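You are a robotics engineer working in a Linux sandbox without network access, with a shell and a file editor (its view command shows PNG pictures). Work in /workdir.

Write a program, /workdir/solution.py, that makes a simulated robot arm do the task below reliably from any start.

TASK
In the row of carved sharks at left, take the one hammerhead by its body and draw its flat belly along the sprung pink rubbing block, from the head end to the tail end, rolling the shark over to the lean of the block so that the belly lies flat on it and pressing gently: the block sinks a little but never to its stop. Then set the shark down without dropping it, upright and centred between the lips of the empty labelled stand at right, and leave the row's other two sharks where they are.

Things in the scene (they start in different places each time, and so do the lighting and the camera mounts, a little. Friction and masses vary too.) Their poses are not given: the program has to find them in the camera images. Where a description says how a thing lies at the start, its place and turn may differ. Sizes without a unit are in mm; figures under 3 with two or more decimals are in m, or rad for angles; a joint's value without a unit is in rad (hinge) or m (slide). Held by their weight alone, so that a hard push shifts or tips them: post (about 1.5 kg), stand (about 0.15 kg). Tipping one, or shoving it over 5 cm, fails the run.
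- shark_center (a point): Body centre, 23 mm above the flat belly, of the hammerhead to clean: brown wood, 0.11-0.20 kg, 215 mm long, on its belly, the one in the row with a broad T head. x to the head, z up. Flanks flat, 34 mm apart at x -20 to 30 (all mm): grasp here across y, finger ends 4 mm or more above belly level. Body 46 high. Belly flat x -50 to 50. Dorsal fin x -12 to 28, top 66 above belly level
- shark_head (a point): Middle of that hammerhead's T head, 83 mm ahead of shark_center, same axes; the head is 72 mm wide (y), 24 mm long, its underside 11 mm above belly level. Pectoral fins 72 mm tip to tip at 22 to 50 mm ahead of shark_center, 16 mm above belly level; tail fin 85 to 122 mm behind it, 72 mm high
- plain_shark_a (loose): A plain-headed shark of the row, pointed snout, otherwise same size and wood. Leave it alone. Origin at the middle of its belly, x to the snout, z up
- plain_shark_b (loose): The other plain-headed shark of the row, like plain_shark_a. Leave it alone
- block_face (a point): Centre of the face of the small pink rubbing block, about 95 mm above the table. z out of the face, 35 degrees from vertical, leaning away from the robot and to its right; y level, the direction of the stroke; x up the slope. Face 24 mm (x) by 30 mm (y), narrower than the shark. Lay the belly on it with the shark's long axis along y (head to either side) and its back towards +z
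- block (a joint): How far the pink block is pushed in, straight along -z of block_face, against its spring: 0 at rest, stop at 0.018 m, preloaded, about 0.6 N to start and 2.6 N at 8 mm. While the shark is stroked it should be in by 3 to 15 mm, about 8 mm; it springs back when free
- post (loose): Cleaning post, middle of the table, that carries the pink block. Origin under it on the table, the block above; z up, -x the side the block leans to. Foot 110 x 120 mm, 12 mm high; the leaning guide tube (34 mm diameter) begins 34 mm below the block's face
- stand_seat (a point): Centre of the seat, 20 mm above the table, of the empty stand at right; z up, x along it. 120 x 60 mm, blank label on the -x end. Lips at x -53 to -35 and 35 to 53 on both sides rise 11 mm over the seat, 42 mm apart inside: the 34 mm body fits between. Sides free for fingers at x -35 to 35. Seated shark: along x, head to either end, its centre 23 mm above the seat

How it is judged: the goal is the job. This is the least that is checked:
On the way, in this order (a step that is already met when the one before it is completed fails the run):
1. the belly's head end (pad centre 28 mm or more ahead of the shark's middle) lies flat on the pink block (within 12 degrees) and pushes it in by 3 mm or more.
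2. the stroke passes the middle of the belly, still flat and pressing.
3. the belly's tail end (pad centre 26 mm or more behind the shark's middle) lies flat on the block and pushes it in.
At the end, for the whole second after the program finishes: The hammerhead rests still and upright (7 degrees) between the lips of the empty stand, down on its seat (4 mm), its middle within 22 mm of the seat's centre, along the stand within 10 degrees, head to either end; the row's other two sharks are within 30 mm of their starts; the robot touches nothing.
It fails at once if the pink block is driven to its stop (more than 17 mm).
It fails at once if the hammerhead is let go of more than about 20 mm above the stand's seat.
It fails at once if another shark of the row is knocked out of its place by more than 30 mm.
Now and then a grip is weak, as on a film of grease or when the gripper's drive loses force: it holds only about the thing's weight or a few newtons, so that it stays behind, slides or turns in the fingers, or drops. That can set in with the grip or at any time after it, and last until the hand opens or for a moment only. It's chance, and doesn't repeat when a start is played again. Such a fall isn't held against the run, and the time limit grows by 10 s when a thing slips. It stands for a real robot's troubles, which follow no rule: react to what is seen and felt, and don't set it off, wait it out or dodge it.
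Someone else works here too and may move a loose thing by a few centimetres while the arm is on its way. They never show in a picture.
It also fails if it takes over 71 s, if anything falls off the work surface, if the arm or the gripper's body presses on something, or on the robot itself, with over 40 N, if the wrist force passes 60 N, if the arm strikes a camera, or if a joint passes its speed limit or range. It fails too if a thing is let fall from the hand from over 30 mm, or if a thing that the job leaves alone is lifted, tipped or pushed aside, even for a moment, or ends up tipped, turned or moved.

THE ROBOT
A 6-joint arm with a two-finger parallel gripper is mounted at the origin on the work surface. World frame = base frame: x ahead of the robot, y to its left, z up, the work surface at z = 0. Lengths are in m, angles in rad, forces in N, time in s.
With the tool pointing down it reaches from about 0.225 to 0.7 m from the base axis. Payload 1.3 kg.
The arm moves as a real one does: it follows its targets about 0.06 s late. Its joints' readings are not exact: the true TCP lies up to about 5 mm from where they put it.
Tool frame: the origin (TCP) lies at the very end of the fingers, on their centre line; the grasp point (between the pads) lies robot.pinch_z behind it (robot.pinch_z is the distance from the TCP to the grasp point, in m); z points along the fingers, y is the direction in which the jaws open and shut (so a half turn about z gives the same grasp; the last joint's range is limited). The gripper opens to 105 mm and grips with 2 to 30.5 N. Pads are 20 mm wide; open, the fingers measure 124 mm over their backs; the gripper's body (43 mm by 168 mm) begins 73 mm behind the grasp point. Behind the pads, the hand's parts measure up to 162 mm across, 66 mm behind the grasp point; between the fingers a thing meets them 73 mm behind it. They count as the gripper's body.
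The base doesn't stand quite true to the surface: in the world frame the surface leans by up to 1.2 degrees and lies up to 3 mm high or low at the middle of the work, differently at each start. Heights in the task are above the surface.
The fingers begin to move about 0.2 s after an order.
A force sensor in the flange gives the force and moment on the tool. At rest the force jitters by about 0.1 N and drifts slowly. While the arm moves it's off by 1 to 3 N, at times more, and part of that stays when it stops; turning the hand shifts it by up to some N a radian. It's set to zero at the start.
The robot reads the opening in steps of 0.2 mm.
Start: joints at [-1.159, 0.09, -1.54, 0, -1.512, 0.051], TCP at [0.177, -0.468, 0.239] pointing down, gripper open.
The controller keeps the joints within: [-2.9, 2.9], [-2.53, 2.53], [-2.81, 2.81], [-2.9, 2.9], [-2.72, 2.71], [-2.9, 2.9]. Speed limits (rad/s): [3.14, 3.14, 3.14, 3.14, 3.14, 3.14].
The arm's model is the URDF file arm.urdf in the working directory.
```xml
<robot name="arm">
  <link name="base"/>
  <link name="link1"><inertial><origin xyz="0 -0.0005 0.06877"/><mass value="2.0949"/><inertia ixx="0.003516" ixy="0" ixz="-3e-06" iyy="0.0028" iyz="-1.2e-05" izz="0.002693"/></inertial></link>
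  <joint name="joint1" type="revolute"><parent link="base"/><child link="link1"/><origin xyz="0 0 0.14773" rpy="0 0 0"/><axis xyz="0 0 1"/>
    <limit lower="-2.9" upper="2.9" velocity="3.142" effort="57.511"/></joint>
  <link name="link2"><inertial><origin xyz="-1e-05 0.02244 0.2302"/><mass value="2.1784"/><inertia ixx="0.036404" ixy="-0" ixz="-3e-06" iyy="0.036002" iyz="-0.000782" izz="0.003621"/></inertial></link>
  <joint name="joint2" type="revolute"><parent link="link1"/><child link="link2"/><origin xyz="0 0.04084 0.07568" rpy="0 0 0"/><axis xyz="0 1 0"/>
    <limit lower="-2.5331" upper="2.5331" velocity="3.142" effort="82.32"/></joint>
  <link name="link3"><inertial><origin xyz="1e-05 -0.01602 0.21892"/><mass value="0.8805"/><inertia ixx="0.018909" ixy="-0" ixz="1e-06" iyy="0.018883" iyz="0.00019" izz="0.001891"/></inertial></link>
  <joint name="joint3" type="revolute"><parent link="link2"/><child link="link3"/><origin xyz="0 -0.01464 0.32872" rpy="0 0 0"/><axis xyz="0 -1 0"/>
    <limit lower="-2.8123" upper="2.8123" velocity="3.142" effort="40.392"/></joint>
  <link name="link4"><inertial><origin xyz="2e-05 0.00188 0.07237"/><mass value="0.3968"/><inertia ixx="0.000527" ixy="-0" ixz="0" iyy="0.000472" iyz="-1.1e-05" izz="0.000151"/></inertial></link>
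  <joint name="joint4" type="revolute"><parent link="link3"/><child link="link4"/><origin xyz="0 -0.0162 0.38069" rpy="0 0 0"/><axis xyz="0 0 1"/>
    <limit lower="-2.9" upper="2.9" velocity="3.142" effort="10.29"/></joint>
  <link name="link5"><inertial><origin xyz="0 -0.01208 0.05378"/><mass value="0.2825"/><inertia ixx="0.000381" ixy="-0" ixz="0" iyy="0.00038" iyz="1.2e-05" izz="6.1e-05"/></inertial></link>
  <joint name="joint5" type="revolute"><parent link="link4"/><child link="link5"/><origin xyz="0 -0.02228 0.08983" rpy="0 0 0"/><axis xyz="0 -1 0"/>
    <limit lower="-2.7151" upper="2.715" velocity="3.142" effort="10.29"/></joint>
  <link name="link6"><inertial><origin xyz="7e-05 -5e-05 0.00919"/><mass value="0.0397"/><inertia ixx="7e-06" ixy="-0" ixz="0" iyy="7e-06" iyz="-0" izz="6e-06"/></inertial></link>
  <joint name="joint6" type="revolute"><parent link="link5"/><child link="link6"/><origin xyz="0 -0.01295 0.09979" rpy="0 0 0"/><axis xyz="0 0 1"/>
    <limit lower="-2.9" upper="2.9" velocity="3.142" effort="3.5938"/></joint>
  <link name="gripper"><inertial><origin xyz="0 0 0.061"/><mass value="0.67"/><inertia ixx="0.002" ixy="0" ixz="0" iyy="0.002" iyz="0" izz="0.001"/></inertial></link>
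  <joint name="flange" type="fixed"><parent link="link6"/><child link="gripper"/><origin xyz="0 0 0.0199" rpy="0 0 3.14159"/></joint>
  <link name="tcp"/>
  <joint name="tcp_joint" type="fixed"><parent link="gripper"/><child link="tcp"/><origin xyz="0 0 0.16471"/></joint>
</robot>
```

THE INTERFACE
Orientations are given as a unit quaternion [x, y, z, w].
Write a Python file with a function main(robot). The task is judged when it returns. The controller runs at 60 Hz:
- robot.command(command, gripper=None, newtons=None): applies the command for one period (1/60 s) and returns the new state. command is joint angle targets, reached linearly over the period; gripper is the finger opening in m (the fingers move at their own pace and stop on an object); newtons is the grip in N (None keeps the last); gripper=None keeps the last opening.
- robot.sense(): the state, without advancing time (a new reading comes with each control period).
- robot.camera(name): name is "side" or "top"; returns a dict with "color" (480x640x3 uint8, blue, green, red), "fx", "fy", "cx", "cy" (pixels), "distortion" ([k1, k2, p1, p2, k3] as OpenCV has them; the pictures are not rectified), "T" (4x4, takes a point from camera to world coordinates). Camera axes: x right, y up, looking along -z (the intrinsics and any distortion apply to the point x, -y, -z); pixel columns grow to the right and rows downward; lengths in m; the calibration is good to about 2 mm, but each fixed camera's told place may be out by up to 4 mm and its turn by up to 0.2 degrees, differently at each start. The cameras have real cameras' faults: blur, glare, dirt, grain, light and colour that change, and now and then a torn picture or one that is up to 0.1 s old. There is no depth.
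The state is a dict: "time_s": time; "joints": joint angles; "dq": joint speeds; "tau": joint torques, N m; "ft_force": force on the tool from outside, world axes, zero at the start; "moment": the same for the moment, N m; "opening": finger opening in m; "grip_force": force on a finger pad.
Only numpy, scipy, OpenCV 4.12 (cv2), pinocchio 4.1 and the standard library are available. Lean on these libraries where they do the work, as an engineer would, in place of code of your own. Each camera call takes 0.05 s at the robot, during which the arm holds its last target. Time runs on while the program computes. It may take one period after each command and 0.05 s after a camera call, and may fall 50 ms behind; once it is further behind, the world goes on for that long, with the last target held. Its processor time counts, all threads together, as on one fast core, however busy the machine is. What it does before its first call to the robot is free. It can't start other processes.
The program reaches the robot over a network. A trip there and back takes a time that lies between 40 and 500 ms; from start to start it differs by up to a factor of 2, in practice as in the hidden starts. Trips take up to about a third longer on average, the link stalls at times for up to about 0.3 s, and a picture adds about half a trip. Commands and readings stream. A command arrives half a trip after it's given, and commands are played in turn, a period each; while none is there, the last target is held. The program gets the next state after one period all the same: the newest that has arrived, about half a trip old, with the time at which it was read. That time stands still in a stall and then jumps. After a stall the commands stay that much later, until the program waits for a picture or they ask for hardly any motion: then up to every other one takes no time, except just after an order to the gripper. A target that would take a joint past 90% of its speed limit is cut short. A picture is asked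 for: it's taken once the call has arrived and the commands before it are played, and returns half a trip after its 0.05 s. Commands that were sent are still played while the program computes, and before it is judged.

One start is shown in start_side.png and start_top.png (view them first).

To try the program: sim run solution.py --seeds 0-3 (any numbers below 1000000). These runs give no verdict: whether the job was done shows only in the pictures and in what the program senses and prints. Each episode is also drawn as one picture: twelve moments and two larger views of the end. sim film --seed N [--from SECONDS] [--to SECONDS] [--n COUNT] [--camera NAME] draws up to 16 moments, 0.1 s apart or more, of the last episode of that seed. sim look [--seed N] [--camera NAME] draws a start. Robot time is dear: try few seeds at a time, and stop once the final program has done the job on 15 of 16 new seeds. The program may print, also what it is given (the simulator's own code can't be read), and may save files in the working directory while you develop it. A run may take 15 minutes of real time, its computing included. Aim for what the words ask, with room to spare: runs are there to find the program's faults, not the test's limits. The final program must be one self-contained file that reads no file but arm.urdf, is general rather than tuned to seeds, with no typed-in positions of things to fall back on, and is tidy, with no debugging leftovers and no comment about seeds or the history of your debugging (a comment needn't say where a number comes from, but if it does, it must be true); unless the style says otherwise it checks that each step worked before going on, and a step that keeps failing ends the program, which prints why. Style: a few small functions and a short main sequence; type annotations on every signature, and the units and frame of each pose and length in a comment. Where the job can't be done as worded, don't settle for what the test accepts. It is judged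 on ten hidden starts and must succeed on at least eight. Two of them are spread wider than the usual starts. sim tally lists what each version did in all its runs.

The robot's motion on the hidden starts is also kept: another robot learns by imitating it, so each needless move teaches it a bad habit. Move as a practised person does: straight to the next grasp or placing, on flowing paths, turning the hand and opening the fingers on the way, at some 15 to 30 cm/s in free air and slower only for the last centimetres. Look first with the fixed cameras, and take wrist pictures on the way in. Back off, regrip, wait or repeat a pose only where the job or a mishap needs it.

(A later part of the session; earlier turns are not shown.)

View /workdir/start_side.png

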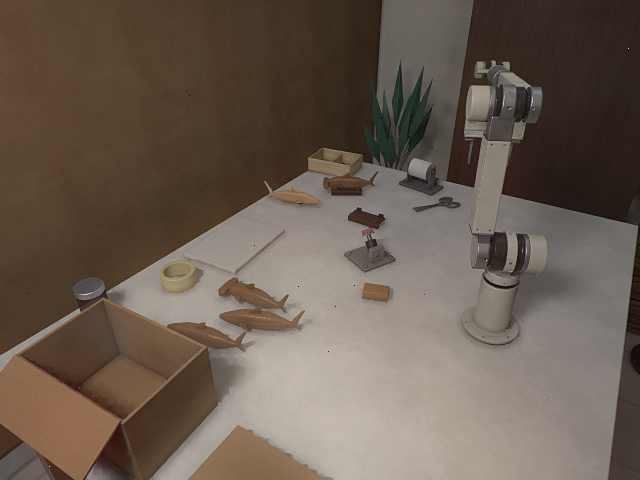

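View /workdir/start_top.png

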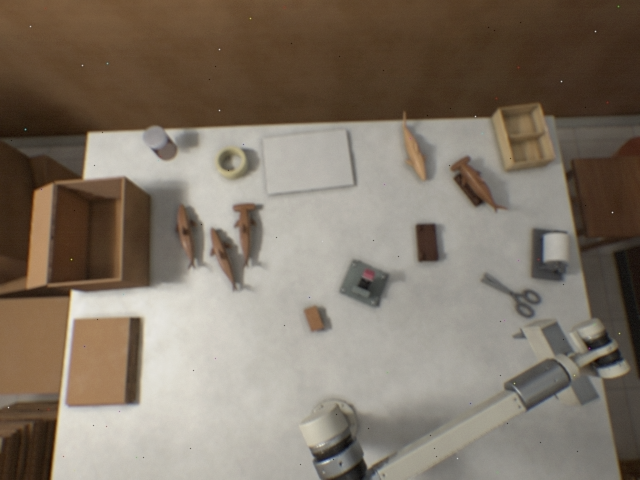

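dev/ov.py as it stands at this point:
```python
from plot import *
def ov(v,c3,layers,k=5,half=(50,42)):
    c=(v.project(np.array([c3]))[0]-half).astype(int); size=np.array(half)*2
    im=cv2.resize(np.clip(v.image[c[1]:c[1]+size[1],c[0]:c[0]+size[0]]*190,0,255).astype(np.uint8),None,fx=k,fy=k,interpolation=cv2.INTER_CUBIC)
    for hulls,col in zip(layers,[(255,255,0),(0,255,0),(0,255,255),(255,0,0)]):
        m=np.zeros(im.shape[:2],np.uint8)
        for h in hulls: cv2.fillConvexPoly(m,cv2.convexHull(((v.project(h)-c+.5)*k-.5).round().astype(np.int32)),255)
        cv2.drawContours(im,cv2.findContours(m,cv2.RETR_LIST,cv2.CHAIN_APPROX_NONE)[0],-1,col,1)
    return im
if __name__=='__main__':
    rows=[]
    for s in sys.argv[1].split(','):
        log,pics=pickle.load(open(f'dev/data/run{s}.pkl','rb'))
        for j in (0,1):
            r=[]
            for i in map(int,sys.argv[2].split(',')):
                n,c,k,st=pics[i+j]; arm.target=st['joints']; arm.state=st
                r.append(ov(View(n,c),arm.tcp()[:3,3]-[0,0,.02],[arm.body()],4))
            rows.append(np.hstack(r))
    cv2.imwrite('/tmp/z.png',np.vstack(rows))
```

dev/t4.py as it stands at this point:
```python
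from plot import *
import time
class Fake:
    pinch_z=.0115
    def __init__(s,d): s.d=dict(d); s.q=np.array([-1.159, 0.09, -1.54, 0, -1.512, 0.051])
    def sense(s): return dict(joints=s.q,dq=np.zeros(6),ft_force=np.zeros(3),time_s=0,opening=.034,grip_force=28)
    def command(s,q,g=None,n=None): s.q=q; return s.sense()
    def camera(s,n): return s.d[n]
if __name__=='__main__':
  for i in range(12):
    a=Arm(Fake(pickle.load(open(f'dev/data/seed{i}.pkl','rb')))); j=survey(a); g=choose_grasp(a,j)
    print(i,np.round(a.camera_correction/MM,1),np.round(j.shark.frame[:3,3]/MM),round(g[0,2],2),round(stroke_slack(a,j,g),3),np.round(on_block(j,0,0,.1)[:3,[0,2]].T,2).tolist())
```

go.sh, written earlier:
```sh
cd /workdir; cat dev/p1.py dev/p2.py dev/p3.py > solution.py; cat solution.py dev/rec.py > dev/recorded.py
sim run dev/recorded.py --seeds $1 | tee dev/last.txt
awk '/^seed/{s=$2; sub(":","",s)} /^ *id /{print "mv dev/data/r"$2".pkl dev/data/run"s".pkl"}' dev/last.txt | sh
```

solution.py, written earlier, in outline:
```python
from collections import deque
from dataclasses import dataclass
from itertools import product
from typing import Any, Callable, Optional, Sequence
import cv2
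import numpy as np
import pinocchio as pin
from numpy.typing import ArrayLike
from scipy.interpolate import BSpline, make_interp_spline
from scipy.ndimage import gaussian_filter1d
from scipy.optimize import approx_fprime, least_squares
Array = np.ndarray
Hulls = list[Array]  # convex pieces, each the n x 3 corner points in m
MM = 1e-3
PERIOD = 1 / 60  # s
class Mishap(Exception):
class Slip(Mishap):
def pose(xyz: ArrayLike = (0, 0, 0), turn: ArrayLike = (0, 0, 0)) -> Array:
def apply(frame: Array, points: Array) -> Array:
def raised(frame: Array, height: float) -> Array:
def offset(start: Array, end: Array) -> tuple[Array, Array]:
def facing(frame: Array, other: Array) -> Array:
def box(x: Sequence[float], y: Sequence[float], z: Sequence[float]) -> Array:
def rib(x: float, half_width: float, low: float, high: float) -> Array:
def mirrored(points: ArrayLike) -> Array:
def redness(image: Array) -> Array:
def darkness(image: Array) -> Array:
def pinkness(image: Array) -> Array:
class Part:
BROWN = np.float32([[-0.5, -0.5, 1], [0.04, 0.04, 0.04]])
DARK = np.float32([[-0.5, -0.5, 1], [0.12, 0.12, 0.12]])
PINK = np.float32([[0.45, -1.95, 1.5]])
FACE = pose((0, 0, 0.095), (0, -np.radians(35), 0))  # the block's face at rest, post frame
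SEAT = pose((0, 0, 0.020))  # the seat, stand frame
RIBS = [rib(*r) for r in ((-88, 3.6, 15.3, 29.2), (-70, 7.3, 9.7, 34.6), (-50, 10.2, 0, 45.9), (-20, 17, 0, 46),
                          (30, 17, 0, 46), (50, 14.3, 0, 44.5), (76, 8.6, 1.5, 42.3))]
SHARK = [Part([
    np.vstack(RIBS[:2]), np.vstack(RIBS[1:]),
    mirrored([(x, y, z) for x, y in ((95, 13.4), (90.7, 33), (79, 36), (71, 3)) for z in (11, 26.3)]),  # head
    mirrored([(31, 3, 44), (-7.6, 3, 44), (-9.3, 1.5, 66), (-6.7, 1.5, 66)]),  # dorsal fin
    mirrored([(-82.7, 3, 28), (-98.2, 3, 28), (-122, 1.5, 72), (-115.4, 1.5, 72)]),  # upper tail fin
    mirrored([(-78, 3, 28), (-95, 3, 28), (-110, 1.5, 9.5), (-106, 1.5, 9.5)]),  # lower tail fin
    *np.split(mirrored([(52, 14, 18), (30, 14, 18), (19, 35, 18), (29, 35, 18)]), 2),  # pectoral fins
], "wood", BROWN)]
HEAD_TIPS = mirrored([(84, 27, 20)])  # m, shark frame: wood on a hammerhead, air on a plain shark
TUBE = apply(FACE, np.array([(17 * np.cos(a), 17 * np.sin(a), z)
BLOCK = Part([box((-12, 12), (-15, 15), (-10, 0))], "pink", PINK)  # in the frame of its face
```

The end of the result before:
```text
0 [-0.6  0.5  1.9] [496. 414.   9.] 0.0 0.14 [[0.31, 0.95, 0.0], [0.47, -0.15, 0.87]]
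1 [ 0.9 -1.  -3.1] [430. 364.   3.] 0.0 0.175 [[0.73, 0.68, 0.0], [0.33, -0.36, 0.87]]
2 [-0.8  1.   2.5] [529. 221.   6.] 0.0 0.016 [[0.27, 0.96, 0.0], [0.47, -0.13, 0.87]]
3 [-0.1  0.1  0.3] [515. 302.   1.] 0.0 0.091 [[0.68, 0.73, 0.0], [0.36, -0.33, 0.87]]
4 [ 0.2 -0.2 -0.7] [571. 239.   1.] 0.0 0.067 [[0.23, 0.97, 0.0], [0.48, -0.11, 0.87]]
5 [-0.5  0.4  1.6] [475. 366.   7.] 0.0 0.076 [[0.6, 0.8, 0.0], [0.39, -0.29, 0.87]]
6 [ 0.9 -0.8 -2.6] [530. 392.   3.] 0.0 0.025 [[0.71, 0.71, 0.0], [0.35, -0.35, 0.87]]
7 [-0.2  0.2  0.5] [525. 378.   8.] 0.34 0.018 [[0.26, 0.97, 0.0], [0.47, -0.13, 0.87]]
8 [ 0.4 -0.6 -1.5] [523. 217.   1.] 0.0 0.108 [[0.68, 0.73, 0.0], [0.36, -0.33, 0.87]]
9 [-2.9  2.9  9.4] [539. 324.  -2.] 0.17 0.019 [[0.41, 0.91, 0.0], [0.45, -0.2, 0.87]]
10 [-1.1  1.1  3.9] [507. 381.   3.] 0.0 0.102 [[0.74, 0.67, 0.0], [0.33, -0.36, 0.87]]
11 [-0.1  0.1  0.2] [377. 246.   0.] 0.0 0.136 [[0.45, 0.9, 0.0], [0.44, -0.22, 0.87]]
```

```bash
cd /workdir; sh dev/go.sh 6-11
```

```text
seed 6: ran (16.45 s, 2.28 s of it while the program computed)
  peaks (forces smoothed over 0.04 s; joint_speed as a share of its limit): {'wrist_N': 1.06, 'joint_speed': 0.26}
  printed:
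      #pick [530. 392.   4.] 0.88 lean 0.0
    7.4 s: the grip gave way
      #back (array([-0.00085227,  0.0032401 , -0.01307967]), array([-7.62526544e-18,  1.06304044e-02,  3.72999898e-17])) 0.8898624777793884
    11.1 s: nothing bears the shark where it should rest
    11.3 s: the grip gave way
      #back (array([7.00441986e-05, 3.36042816e-04, 1.28223650e-02]), array([ 1.43326518e-17,  1.15729863e-02, -5.95374916e-17])) 0.9035465717315674
    14.6 s: nothing bears the shark where it should rest
    14.9 s: the grip gave way
    giving up after 5 tries
    id 2992053
seed 7: ran (22.77 s, 0.97 s of it while the program computed)
  peaks (forces smoothed over 0.04 s; joint_speed as a share of its limit): {'wrist_N': 7.56, 'joint_speed': 0.45}
  printed:
      #pick [525. 378.   8.] 0.82 lean 0.34
      #hold [4.5 1.3 1.3] -0.4 0.74
      #post [600. -92.  -2.] 0.83 ease 0.0 0.016
      #depth 11.2 0.85
      #force 3.79
      #depth 8.4 0.88
      #depth 9.1 0.87
      #force 2.79
    rubbed: block in by 8.4 mm at the head end, 9.1 mm at the tail end
      #hold [ 1.3 -2.4 -2.4] -0.3 0.79
      #touch 2.6 [0.3 2.5 6.8] 4
      #end 0.74
    seated: 4.6 mm along and 1.0 mm across from the seat's centre
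    id 2317079
seed 8: ran (22.22 s, 1.23 s of it while the program computed)
  peaks (forces smoothed over 0.04 s; joint_speed as a share of its limit): {'wrist_N': 8.36, 'joint_speed': 0.36}; upsets: ['post was moved 16 mm at 8.7 s']
  printed:
      #pick [523. 217.   1.] 0.89 lean 0.0
      #hold [0.9 2.  0.2] 0.6 0.73
      #post [ 493. -119.    1.] 0.81 ease 0.0 0.104
      #depth 10.2 0.85
      #force 3.39
      #depth 9.3 0.84
      #force 3.1
    rubbed: block in by 10.2 mm at the head end, 9.3 mm at the tail end
      #hold [ 1.1 -4.8 -1.7] 0.7 0.81
      #touch 0.7 [-2.2  0.6  6.7] 4
      #end 0.82
    seated: 1.2 mm along and -2.7 mm across from the seat's centre
    id 2821822
seed 9: ran (22.49 s, 1.33 s of it while the program computed)
  peaks (forces smoothed over 0.04 s; joint_speed as a share of its limit): {'wrist_N': 11.24, 'joint_speed': 0.45}; upsets: ['post was moved 22 mm at 8.9 s']
  printed:
      #pick [539. 324.  -2.] 0.84 lean 0.17
      #hold [ 5.  -0.6 -0.5] -0.3 0.7
      #post [590. -25.  -5.] 0.84 ease 0.0 0.037
      #depth 12.0 0.78
      #force 3.78
      #depth 8.4 0.79
      #depth 7.1 0.82
      #force 2.78
    rubbed: block in by 8.4 mm at the head end, 7.1 mm at the tail end
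      #hold [-2.2  3.1 -1.2] 0.9 0.73
      #touch 4.2 [-0.5  0.5  8.8] 4
      #end 0.76
    seated: 1.5 mm along and -3.6 mm across from the seat's centre
    id 2688264
seed 10: ran (22.23 s, 1.02 s of it while the program computed)
  peaks (forces smoothed over 0.04 s; joint_speed as a share of its limit): {'wrist_N': 8.97, 'joint_speed': 0.41}
  printed:
      #pick [507. 381.   3.] 0.86 lean 0.0
      #hold [ 5.9  3.5 -4.5] 2.7 0.72
      #post [533.  42.  -2.] 0.72 ease 0.0 0.111
      #depth 10.2 0.83
      #force 3.34
      #depth 10.5 0.86
      #force 3.78
    rubbed: block in by 10.2 mm at the head end, 10.5 mm at the tail end
      #hold [-1.1  0.3  1.6] 0.6 0.79
      #touch 3.3 [-4.   1.6  7.2] 4
      #end 0.74
    seated: 1.5 mm along and -3.3 mm across from the seat's centre
    id 2967221
seed 11: ran (21.24 s, 0.99 s of it while the program computed)
  peaks (forces smoothed over 0.04 s; joint_speed as a share of its limit): {'wrist_N': 10.28, 'joint_speed': 0.44}
  printed:
      #pick [377. 247.   1.] 0.82 lean 0.0
      #hold [ 9.1  3.3 -4. ] -0.9 0.74
      #post [ 426. -204.    0.] 0.78 ease 0.0 0.131
      #depth 11.6 0.94
      #force 3.38
      #depth 7.5 0.93
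      #depth 5.7 0.92
      #force 1.07
    rubbed: block in by 7.5 mm at the head end, 5.7 mm at the tail end
      #hold [-0.6 -0.4  0.5] -0.1 0.79
      #touch 2.8 [-3.8  2.1  8.9] 4
      #end 0.82
    seated: 1.1 mm along and -3.7 mm across from the seat's centre
    id 2417439
seed 6 drawn, picture: /workdir/pics/film_21_6.png
seed 7 drawn, picture: /workdir/pics/film_21_7.png
seed 8 drawn, picture: /workdir/pics/film_21_8.png
seed 9 drawn, picture: /workdir/pics/film_21_9.png
seed 10 drawn, picture: /workdir/pics/film_21_10.png
seed 11 drawn, picture: /workdir/pics/film_21_11.png
6 run
```

```bash
cd /workdir; python3 dev/plot.py 6 5 12; cp /tmp/p.png /tmp/p6.png; python3 dev/plot.py 11 4 21;  python3 dev/ov.py 6,10,11 2,4,6
```

View /tmp/p6.png

View /tmp/p.png

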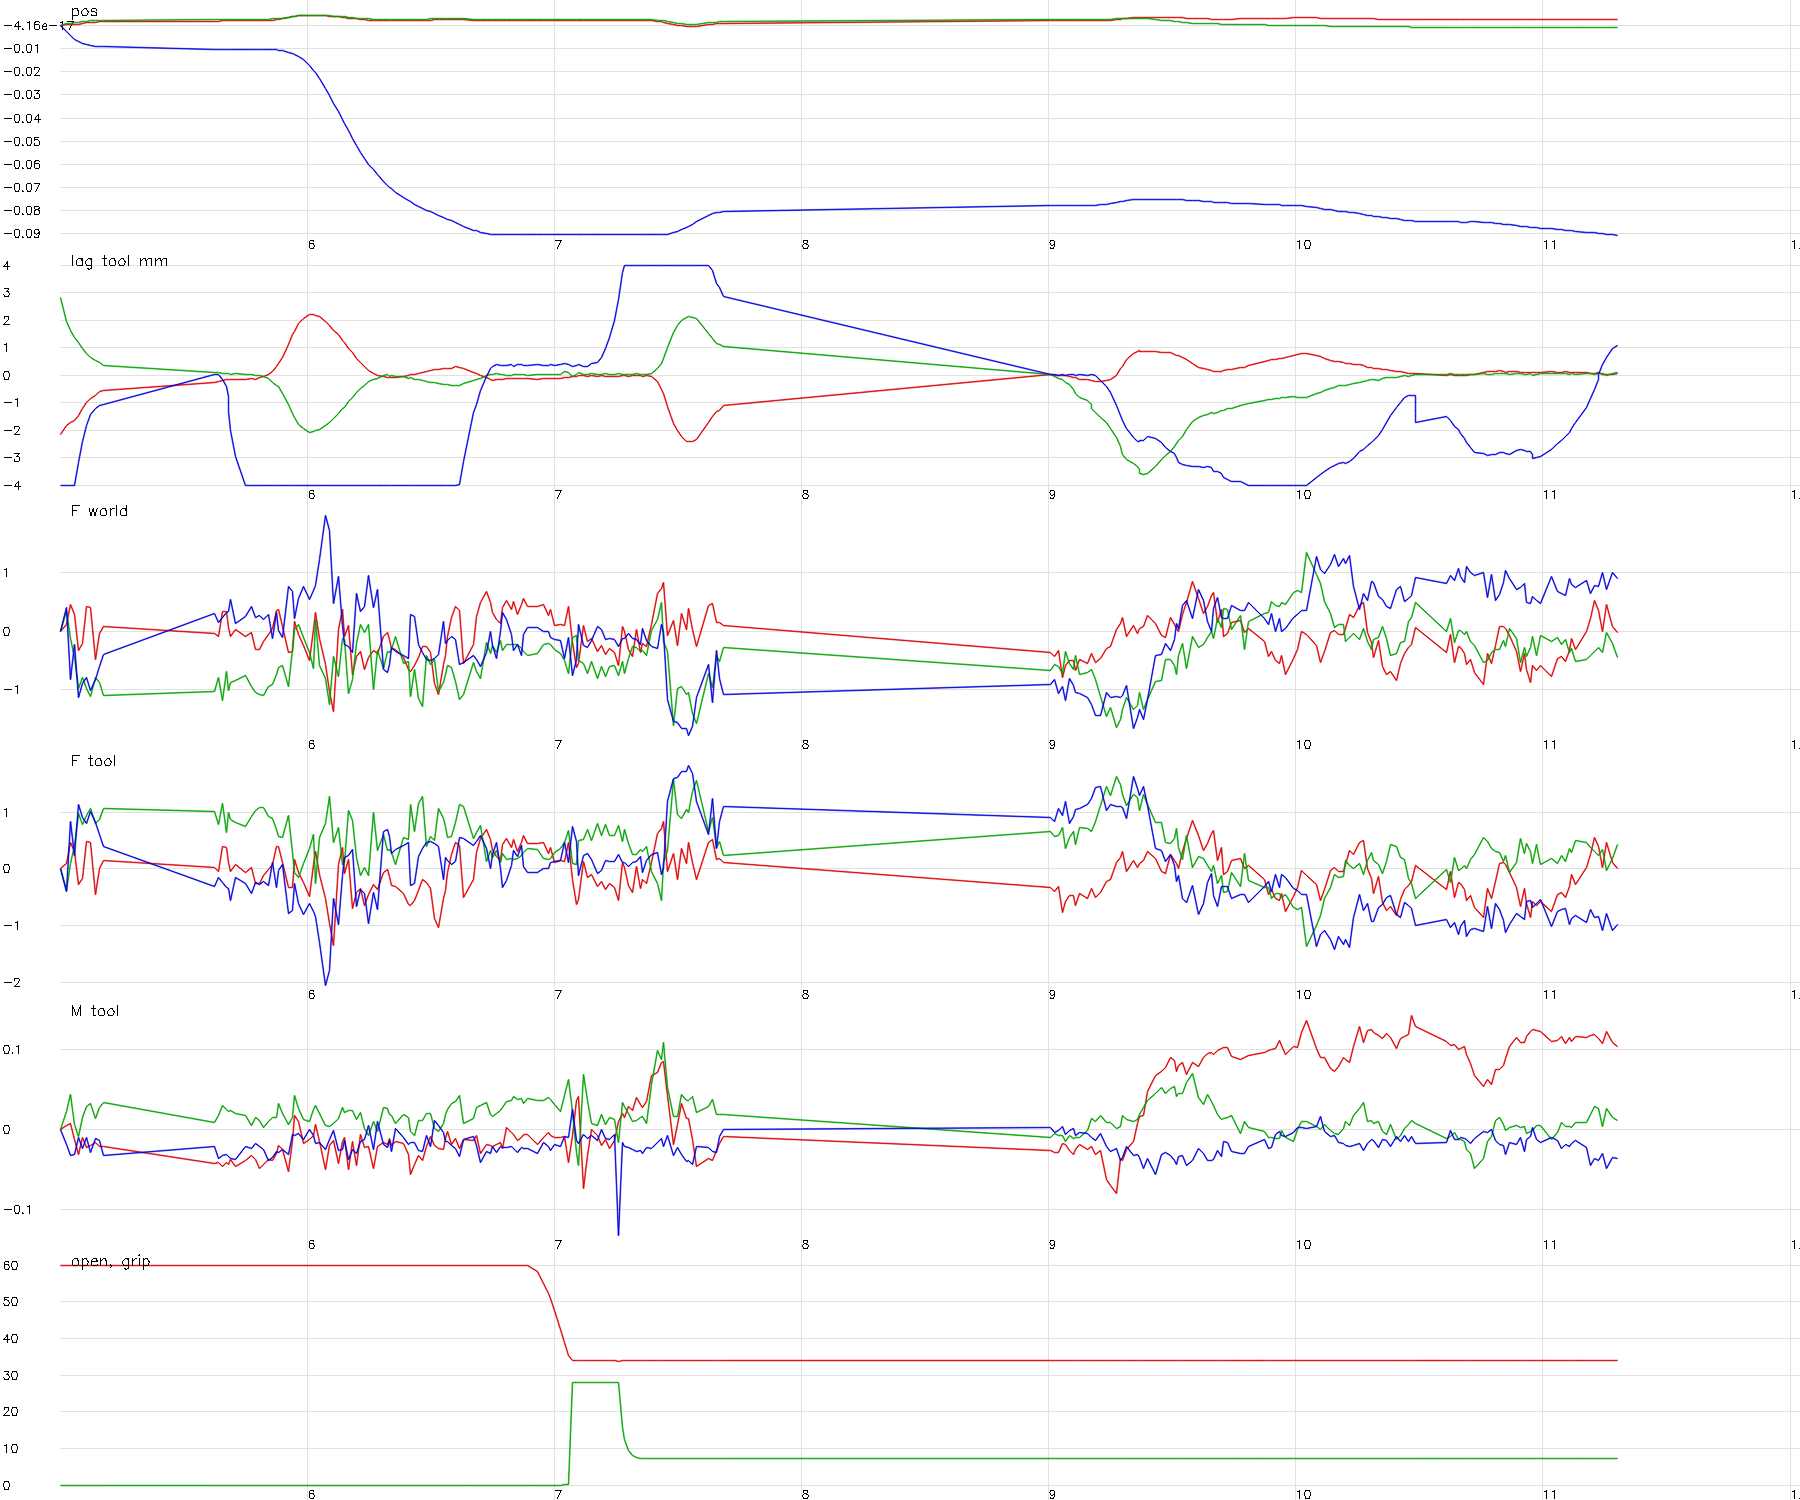

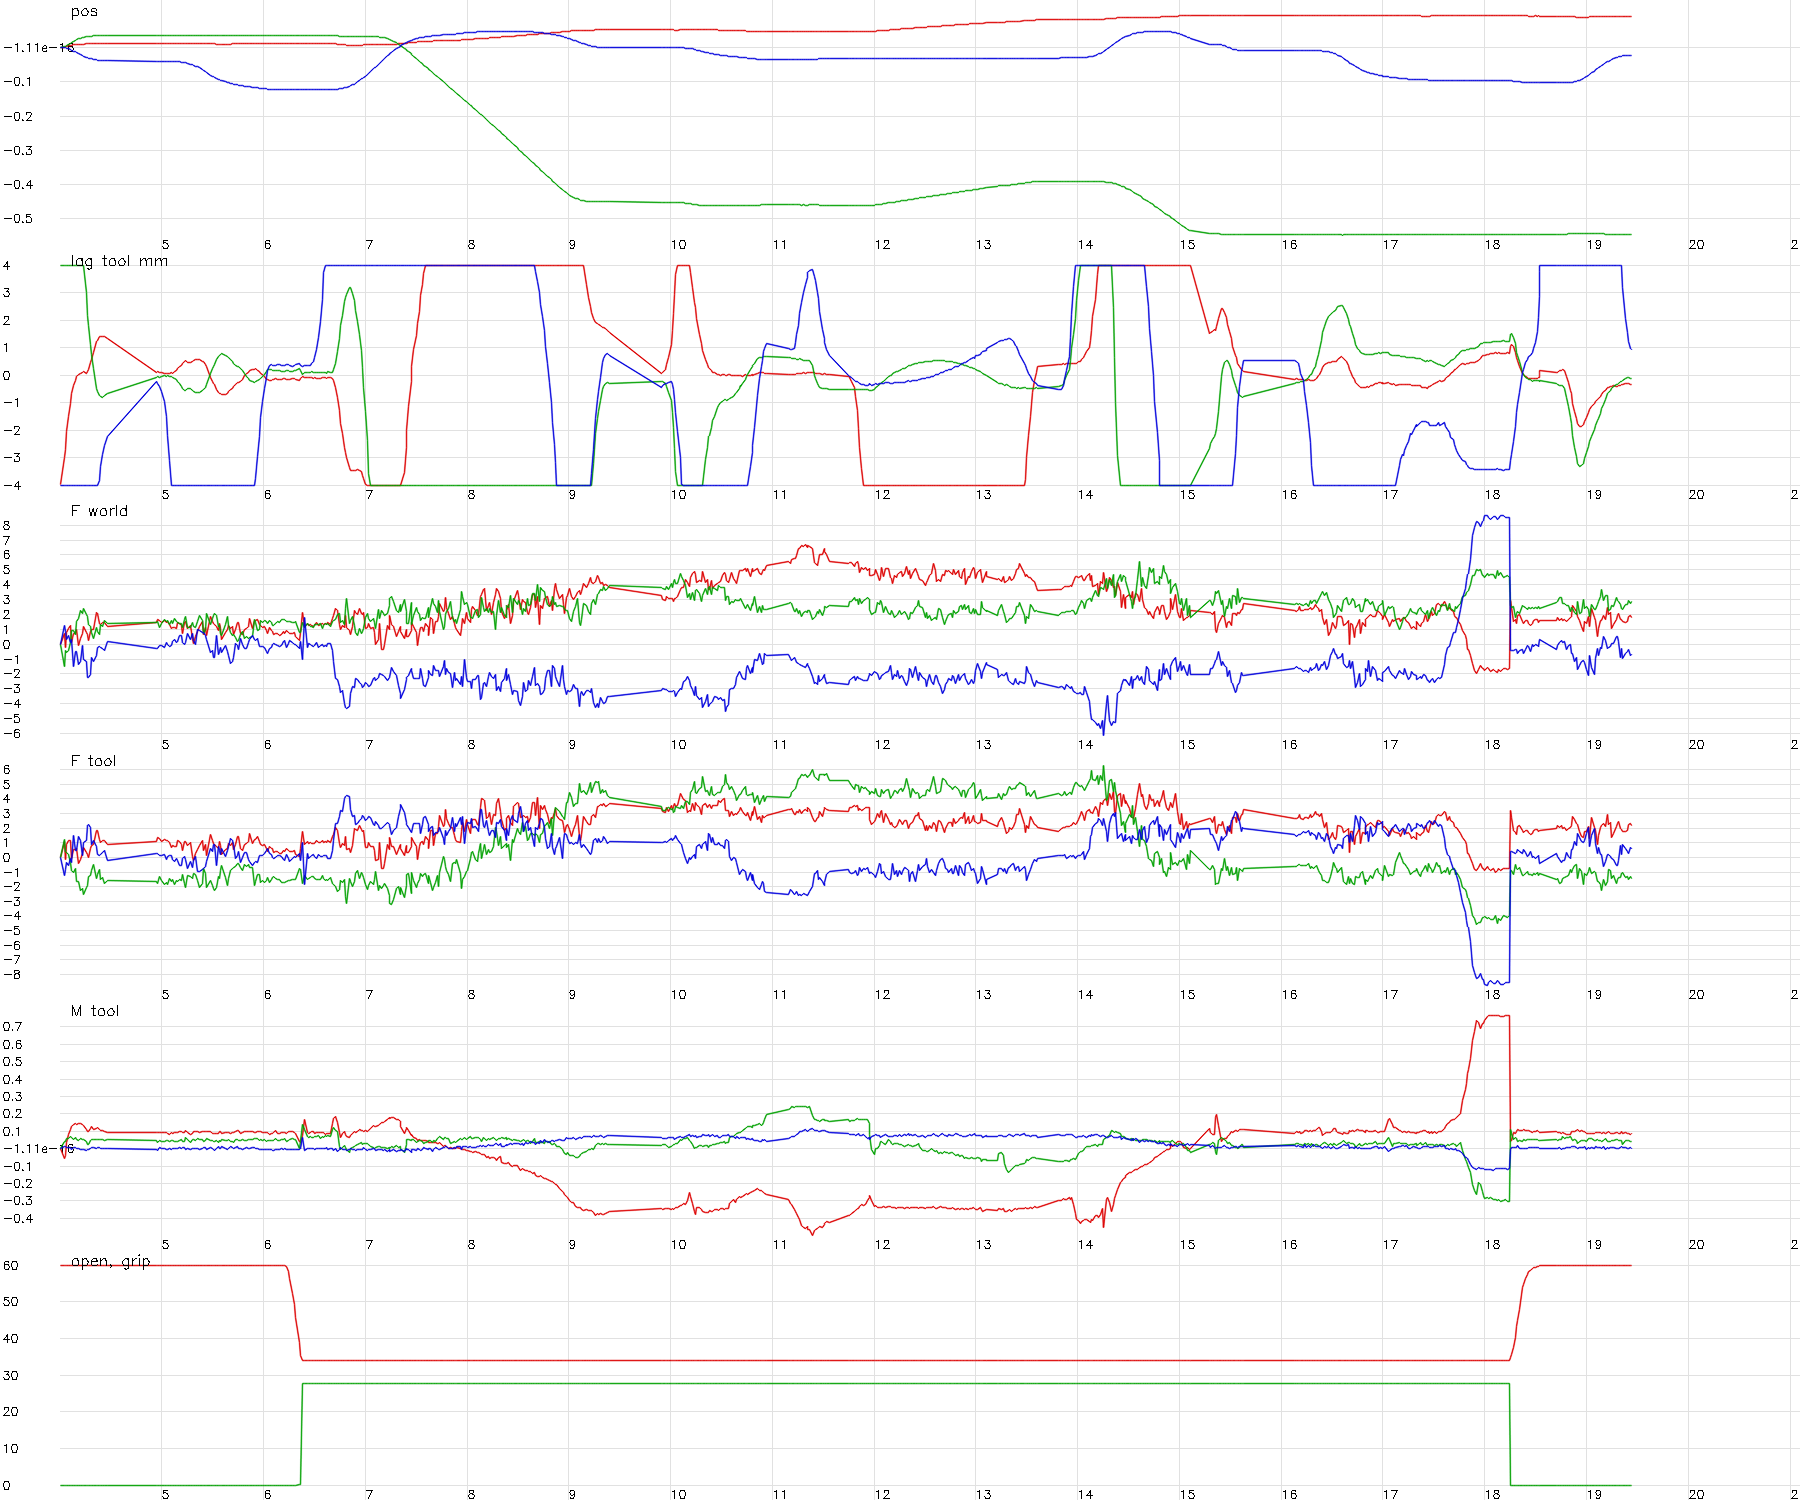

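```bash
cd /workdir; cat > dev/cal2.py <<'E'
from ov import *
from t4 import Fake
import solution as S, copy
cv2.setNumThreads(1)
def rib2(x,half,low,high,el,eu):
    a=np.linspace(0,2*np.pi,12,endpoint=False); e=np.where(np.sin(a)<0,el,eu)/10
    y,z=(np.sign(c)*abs(c)**e for c in (np.cos(a).round(6),np.sin(a).round(6)))
    return np.c_[np.full(12,x),half*y,(low+high+(high-low)*z)/2]*MM
P0=dict(r0=[-88,3.6,18,31],r1=[-70,7.3,11,36],r2=[-50,11,3,44],r3=[-20,17,0,46],r4=[30,17,0,46],r5=[50,14.3,2,44.5],r6=[74,8.6,7,40],e=[7,7],
 head=[95,13.4,90.7,33,79,36,71,3,12,28],dors=[30,-8,-9.3,66,-6.7],up=[-82.7,-98.2,-122,72,-115.4],lo=[-78,-95,-110,11,-106],pec=[52,30,20,29,35,19])
def mk(P):
    r=[rib2(*P[f'r{i}'],*P['e']) for i in range(7)]
    H=[np.r_[r[0],r[1]],np.vstack(r[1:])]
    h=P['head']; H.append(mirrored([(h[i],h[i+1],z) for i in (0,2,4,6) for z in h[8:]]))
    d=P['dors']; H.append(mirrored([(d[0],3,44),(d[1],3,44),(d[2],1.5,d[3]),(d[4],1.5,d[3])]))
    for d in P['up'],P['lo']: H.append(mirrored([(d[0],3,28),(d[1],3,28),(d[2],1.5,d[3]),(d[4],1.5,d[3])]))
    p=P['pec']; H+=np.split(mirrored([(p[0],14,p[5]),(p[1],14,p[5]),(p[2],p[4],p[5]),(p[3],p[4],p[5])]),2)
    return [Part(H,'wood',BROWN)]
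obs=[]
for s in (0,1,2,7,8,9,10,11):
    log,pics=pickle.load(open(f'dev/data/run{s}.pkl','rb'))
    a=Arm(Fake([p[:2] for p in pics[:2]])); j=survey(a); g=choose_grasp(a,j)
    tops=[i for i,p in enumerate(pics) if p[0]=='top']
    for i in [0,4]+([6,8] if s<2 else [])+([tops[-2]] if s>2 else []):
        V=[View(p[0],p[1],a.camera_correction) for p in pics[i:i+2]]; a.state=pics[i+1][3]
        if s<3 and i==4: continue
        hid=a.body()+solid(POST[1:],j.post.frame)
        obs.append([s,i,V,hid,j.shark if i==0 else Sighting(a.tcp()@np.linalg.inv(g),j.post.gap)])
for o in obs: o.append(o[4])
fixed={('r3',2),('r4',2),('r3',1),('r4',1),('r3',3),('r4',3),('head',0),('up',2)}|{(f'r{i}',0) for i in range(7)}
keys=[(n,i) for n in P0 for i in range(len(P0[n])) if (n,i) not in fixed]; x=np.zeros(len(keys))
def P(x):
    Q=copy.deepcopy(P0)
    for (n,i),d in zip(keys,x): Q[n][i]+=d
    return Q
for it in range(12):
    m=mk(P(x))
    for o in obs: o[5]=fit(o[2],m,o[5],np.array([.02,.02,.02,0,.2,.02,.002]),o[3])
    ps=[(Outline(v,m[0],pose(v.gap_share*o[5].gap)@o[5].frame,o[3],.5),pose(v.gap_share*o[5].gap)@o[5].frame) for o in obs for v in o[2]]
    def f(x):
        m=mk(P(x)); r=[]
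        for p,T in ps: p.part=m[0]; r.append(p.misfit(T)/.03)
        return np.concatenate(r+[x/2])
    r=least_squares(f,x,lambda x:(approx_fprime(x,f,.6)+approx_fprime(x,f,-.6))/2,loss='soft_l1',max_nfev=4,x_scale=5.); x=r.x; print(round(r.cost))
print({n:np.round(v,1).tolist() for n,v in P(x).items()})
for o in obs: print(o[0],o[1],np.round(offset(o[4].frame,o[5].frame)[0]/MM,1),np.round(np.degrees(offset(o[4].frame,o[5].frame)[1]),1),round(o[5].quality,2))
sel=[o for o in obs if o[0] in (8,10,11)]
ims=[ov(v,o[5].frame[:3,3]+[0,0,.02],[o[3],solid(m,pose(v.gap_share*o[5].gap)@o[5].frame)],4,(42,40)) for o in sel for v in o[2]]
cv2.imwrite('/tmp/z.png',np.vstack([np.hstack(ims[k:k+6]) for k in range(0,18,6)]))
E
OMP_NUM_THREADS=1 OPENBLAS_NUM_THREADS=1 python3 dev/cal2.py
```

View /tmp/z.png

```text
5905
5645
5592
5534
5528
5538
5523
5577
5545
5517
5527
5517
{'r0': [-88.0, 4.7, 16.6, 26.8], 'r1': [-70.0, 7.3, 9.9, 32.9], 'r2': [-50.0, 11.8, 1.9, 40.1], 'r3': [-20, 17, 0, 46], 'r4': [30, 17, 0, 46], 'r5': [50.0, 15.1, 0.4, 42.3], 'r6': [74.0, 11.3, 7.8, 33.6], 'e': [7.6, 5.9], 'head': [95.0, -0.2, 90.8, 32.6, 77.8, 35.1, 73.5, 5.9, 12.5, 28.7], 'dors': [25.4, -6.3, -10.2, 65.3, -3.0], 'up': [-83.8, -98.2, -122.0, 72.8, -115.5], 'lo': [-76.1, -95.7, -109.3, 8.6, -107.1], 'pec': [52.5, 32.1, 18.8, 29.1, 34.6, 18.5]}
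0 0 [ 0.2 -0.1 -1.2] [ 0.   0.4 -0. ] 0.83
0 6 [ 5.9 -1.9  0.1] [-0.   0.1 -0.6] 0.91
0 8 [ 6.7  1.4 -0.1] [-0.   0.4  0.5] 0.87
1 0 [-0.6 -0.2 -0.6] [ 0.   1.2 -0.3] 0.86
1 6 [ 7.1  5.  -8.3] [-0.   0.9 -1.4] 0.88
1 8 [ 6.8  6.3 -8.8] [ 0.   1.5 -1.1] 0.87
2 0 [ 0.2  0.  -0.7] [-0.  -0.2  0.2] 0.91
7 0 [ 0.1  0.  -0.8] [-0.  -0.4  0.1] 0.84
7 4 [4.4 0.2 0.6] [ 0.   0.2 -0.6] 0.82
7 9 [ 5.7  0.1 -1. ] [ 0.   0.2 -1.7] 0.85
8 0 [-0.2 -0.1 -0.6] [0.  0.5 0.1] 0.89
8 4 [0.5 1.6 0.2] [-0.   0.6  0.3] 0.86
8 8 [ 1.4 -2.9 -1.4] [-0.   1.8 -0.6] 0.85
9 0 [-0.1 -0.4 -0.9] [ 0.   0.7 -0.1] 0.85
9 4 [ 4.4 -0.9 -1. ] [-0.   0.5 -0.3] 0.83
9 9 [ 2.7  4.  -1.1] [ 0.   2.2 -2.1] 0.79
10 0 [-0.1  0.  -0.8] [-0.   0.8 -0.1] 0.86
10 4 [ 5.6  4.2 -4.7] [0.  3.1 0.2] 0.89
10 8 [ 4.8  3.5 -3.2] [-0.   3.2  0.5] 0.85
11 0 [ 0.5 -0.2 -1. ] [-0.  -0.2  0.5] 0.83
11 4 [ 9.   3.4 -4.6] [ 0.  -0.5  0.1] 0.89
11 9 [ 8.   2.3 -4.6] [ 0.   0.1 -1. ] 0.87
```

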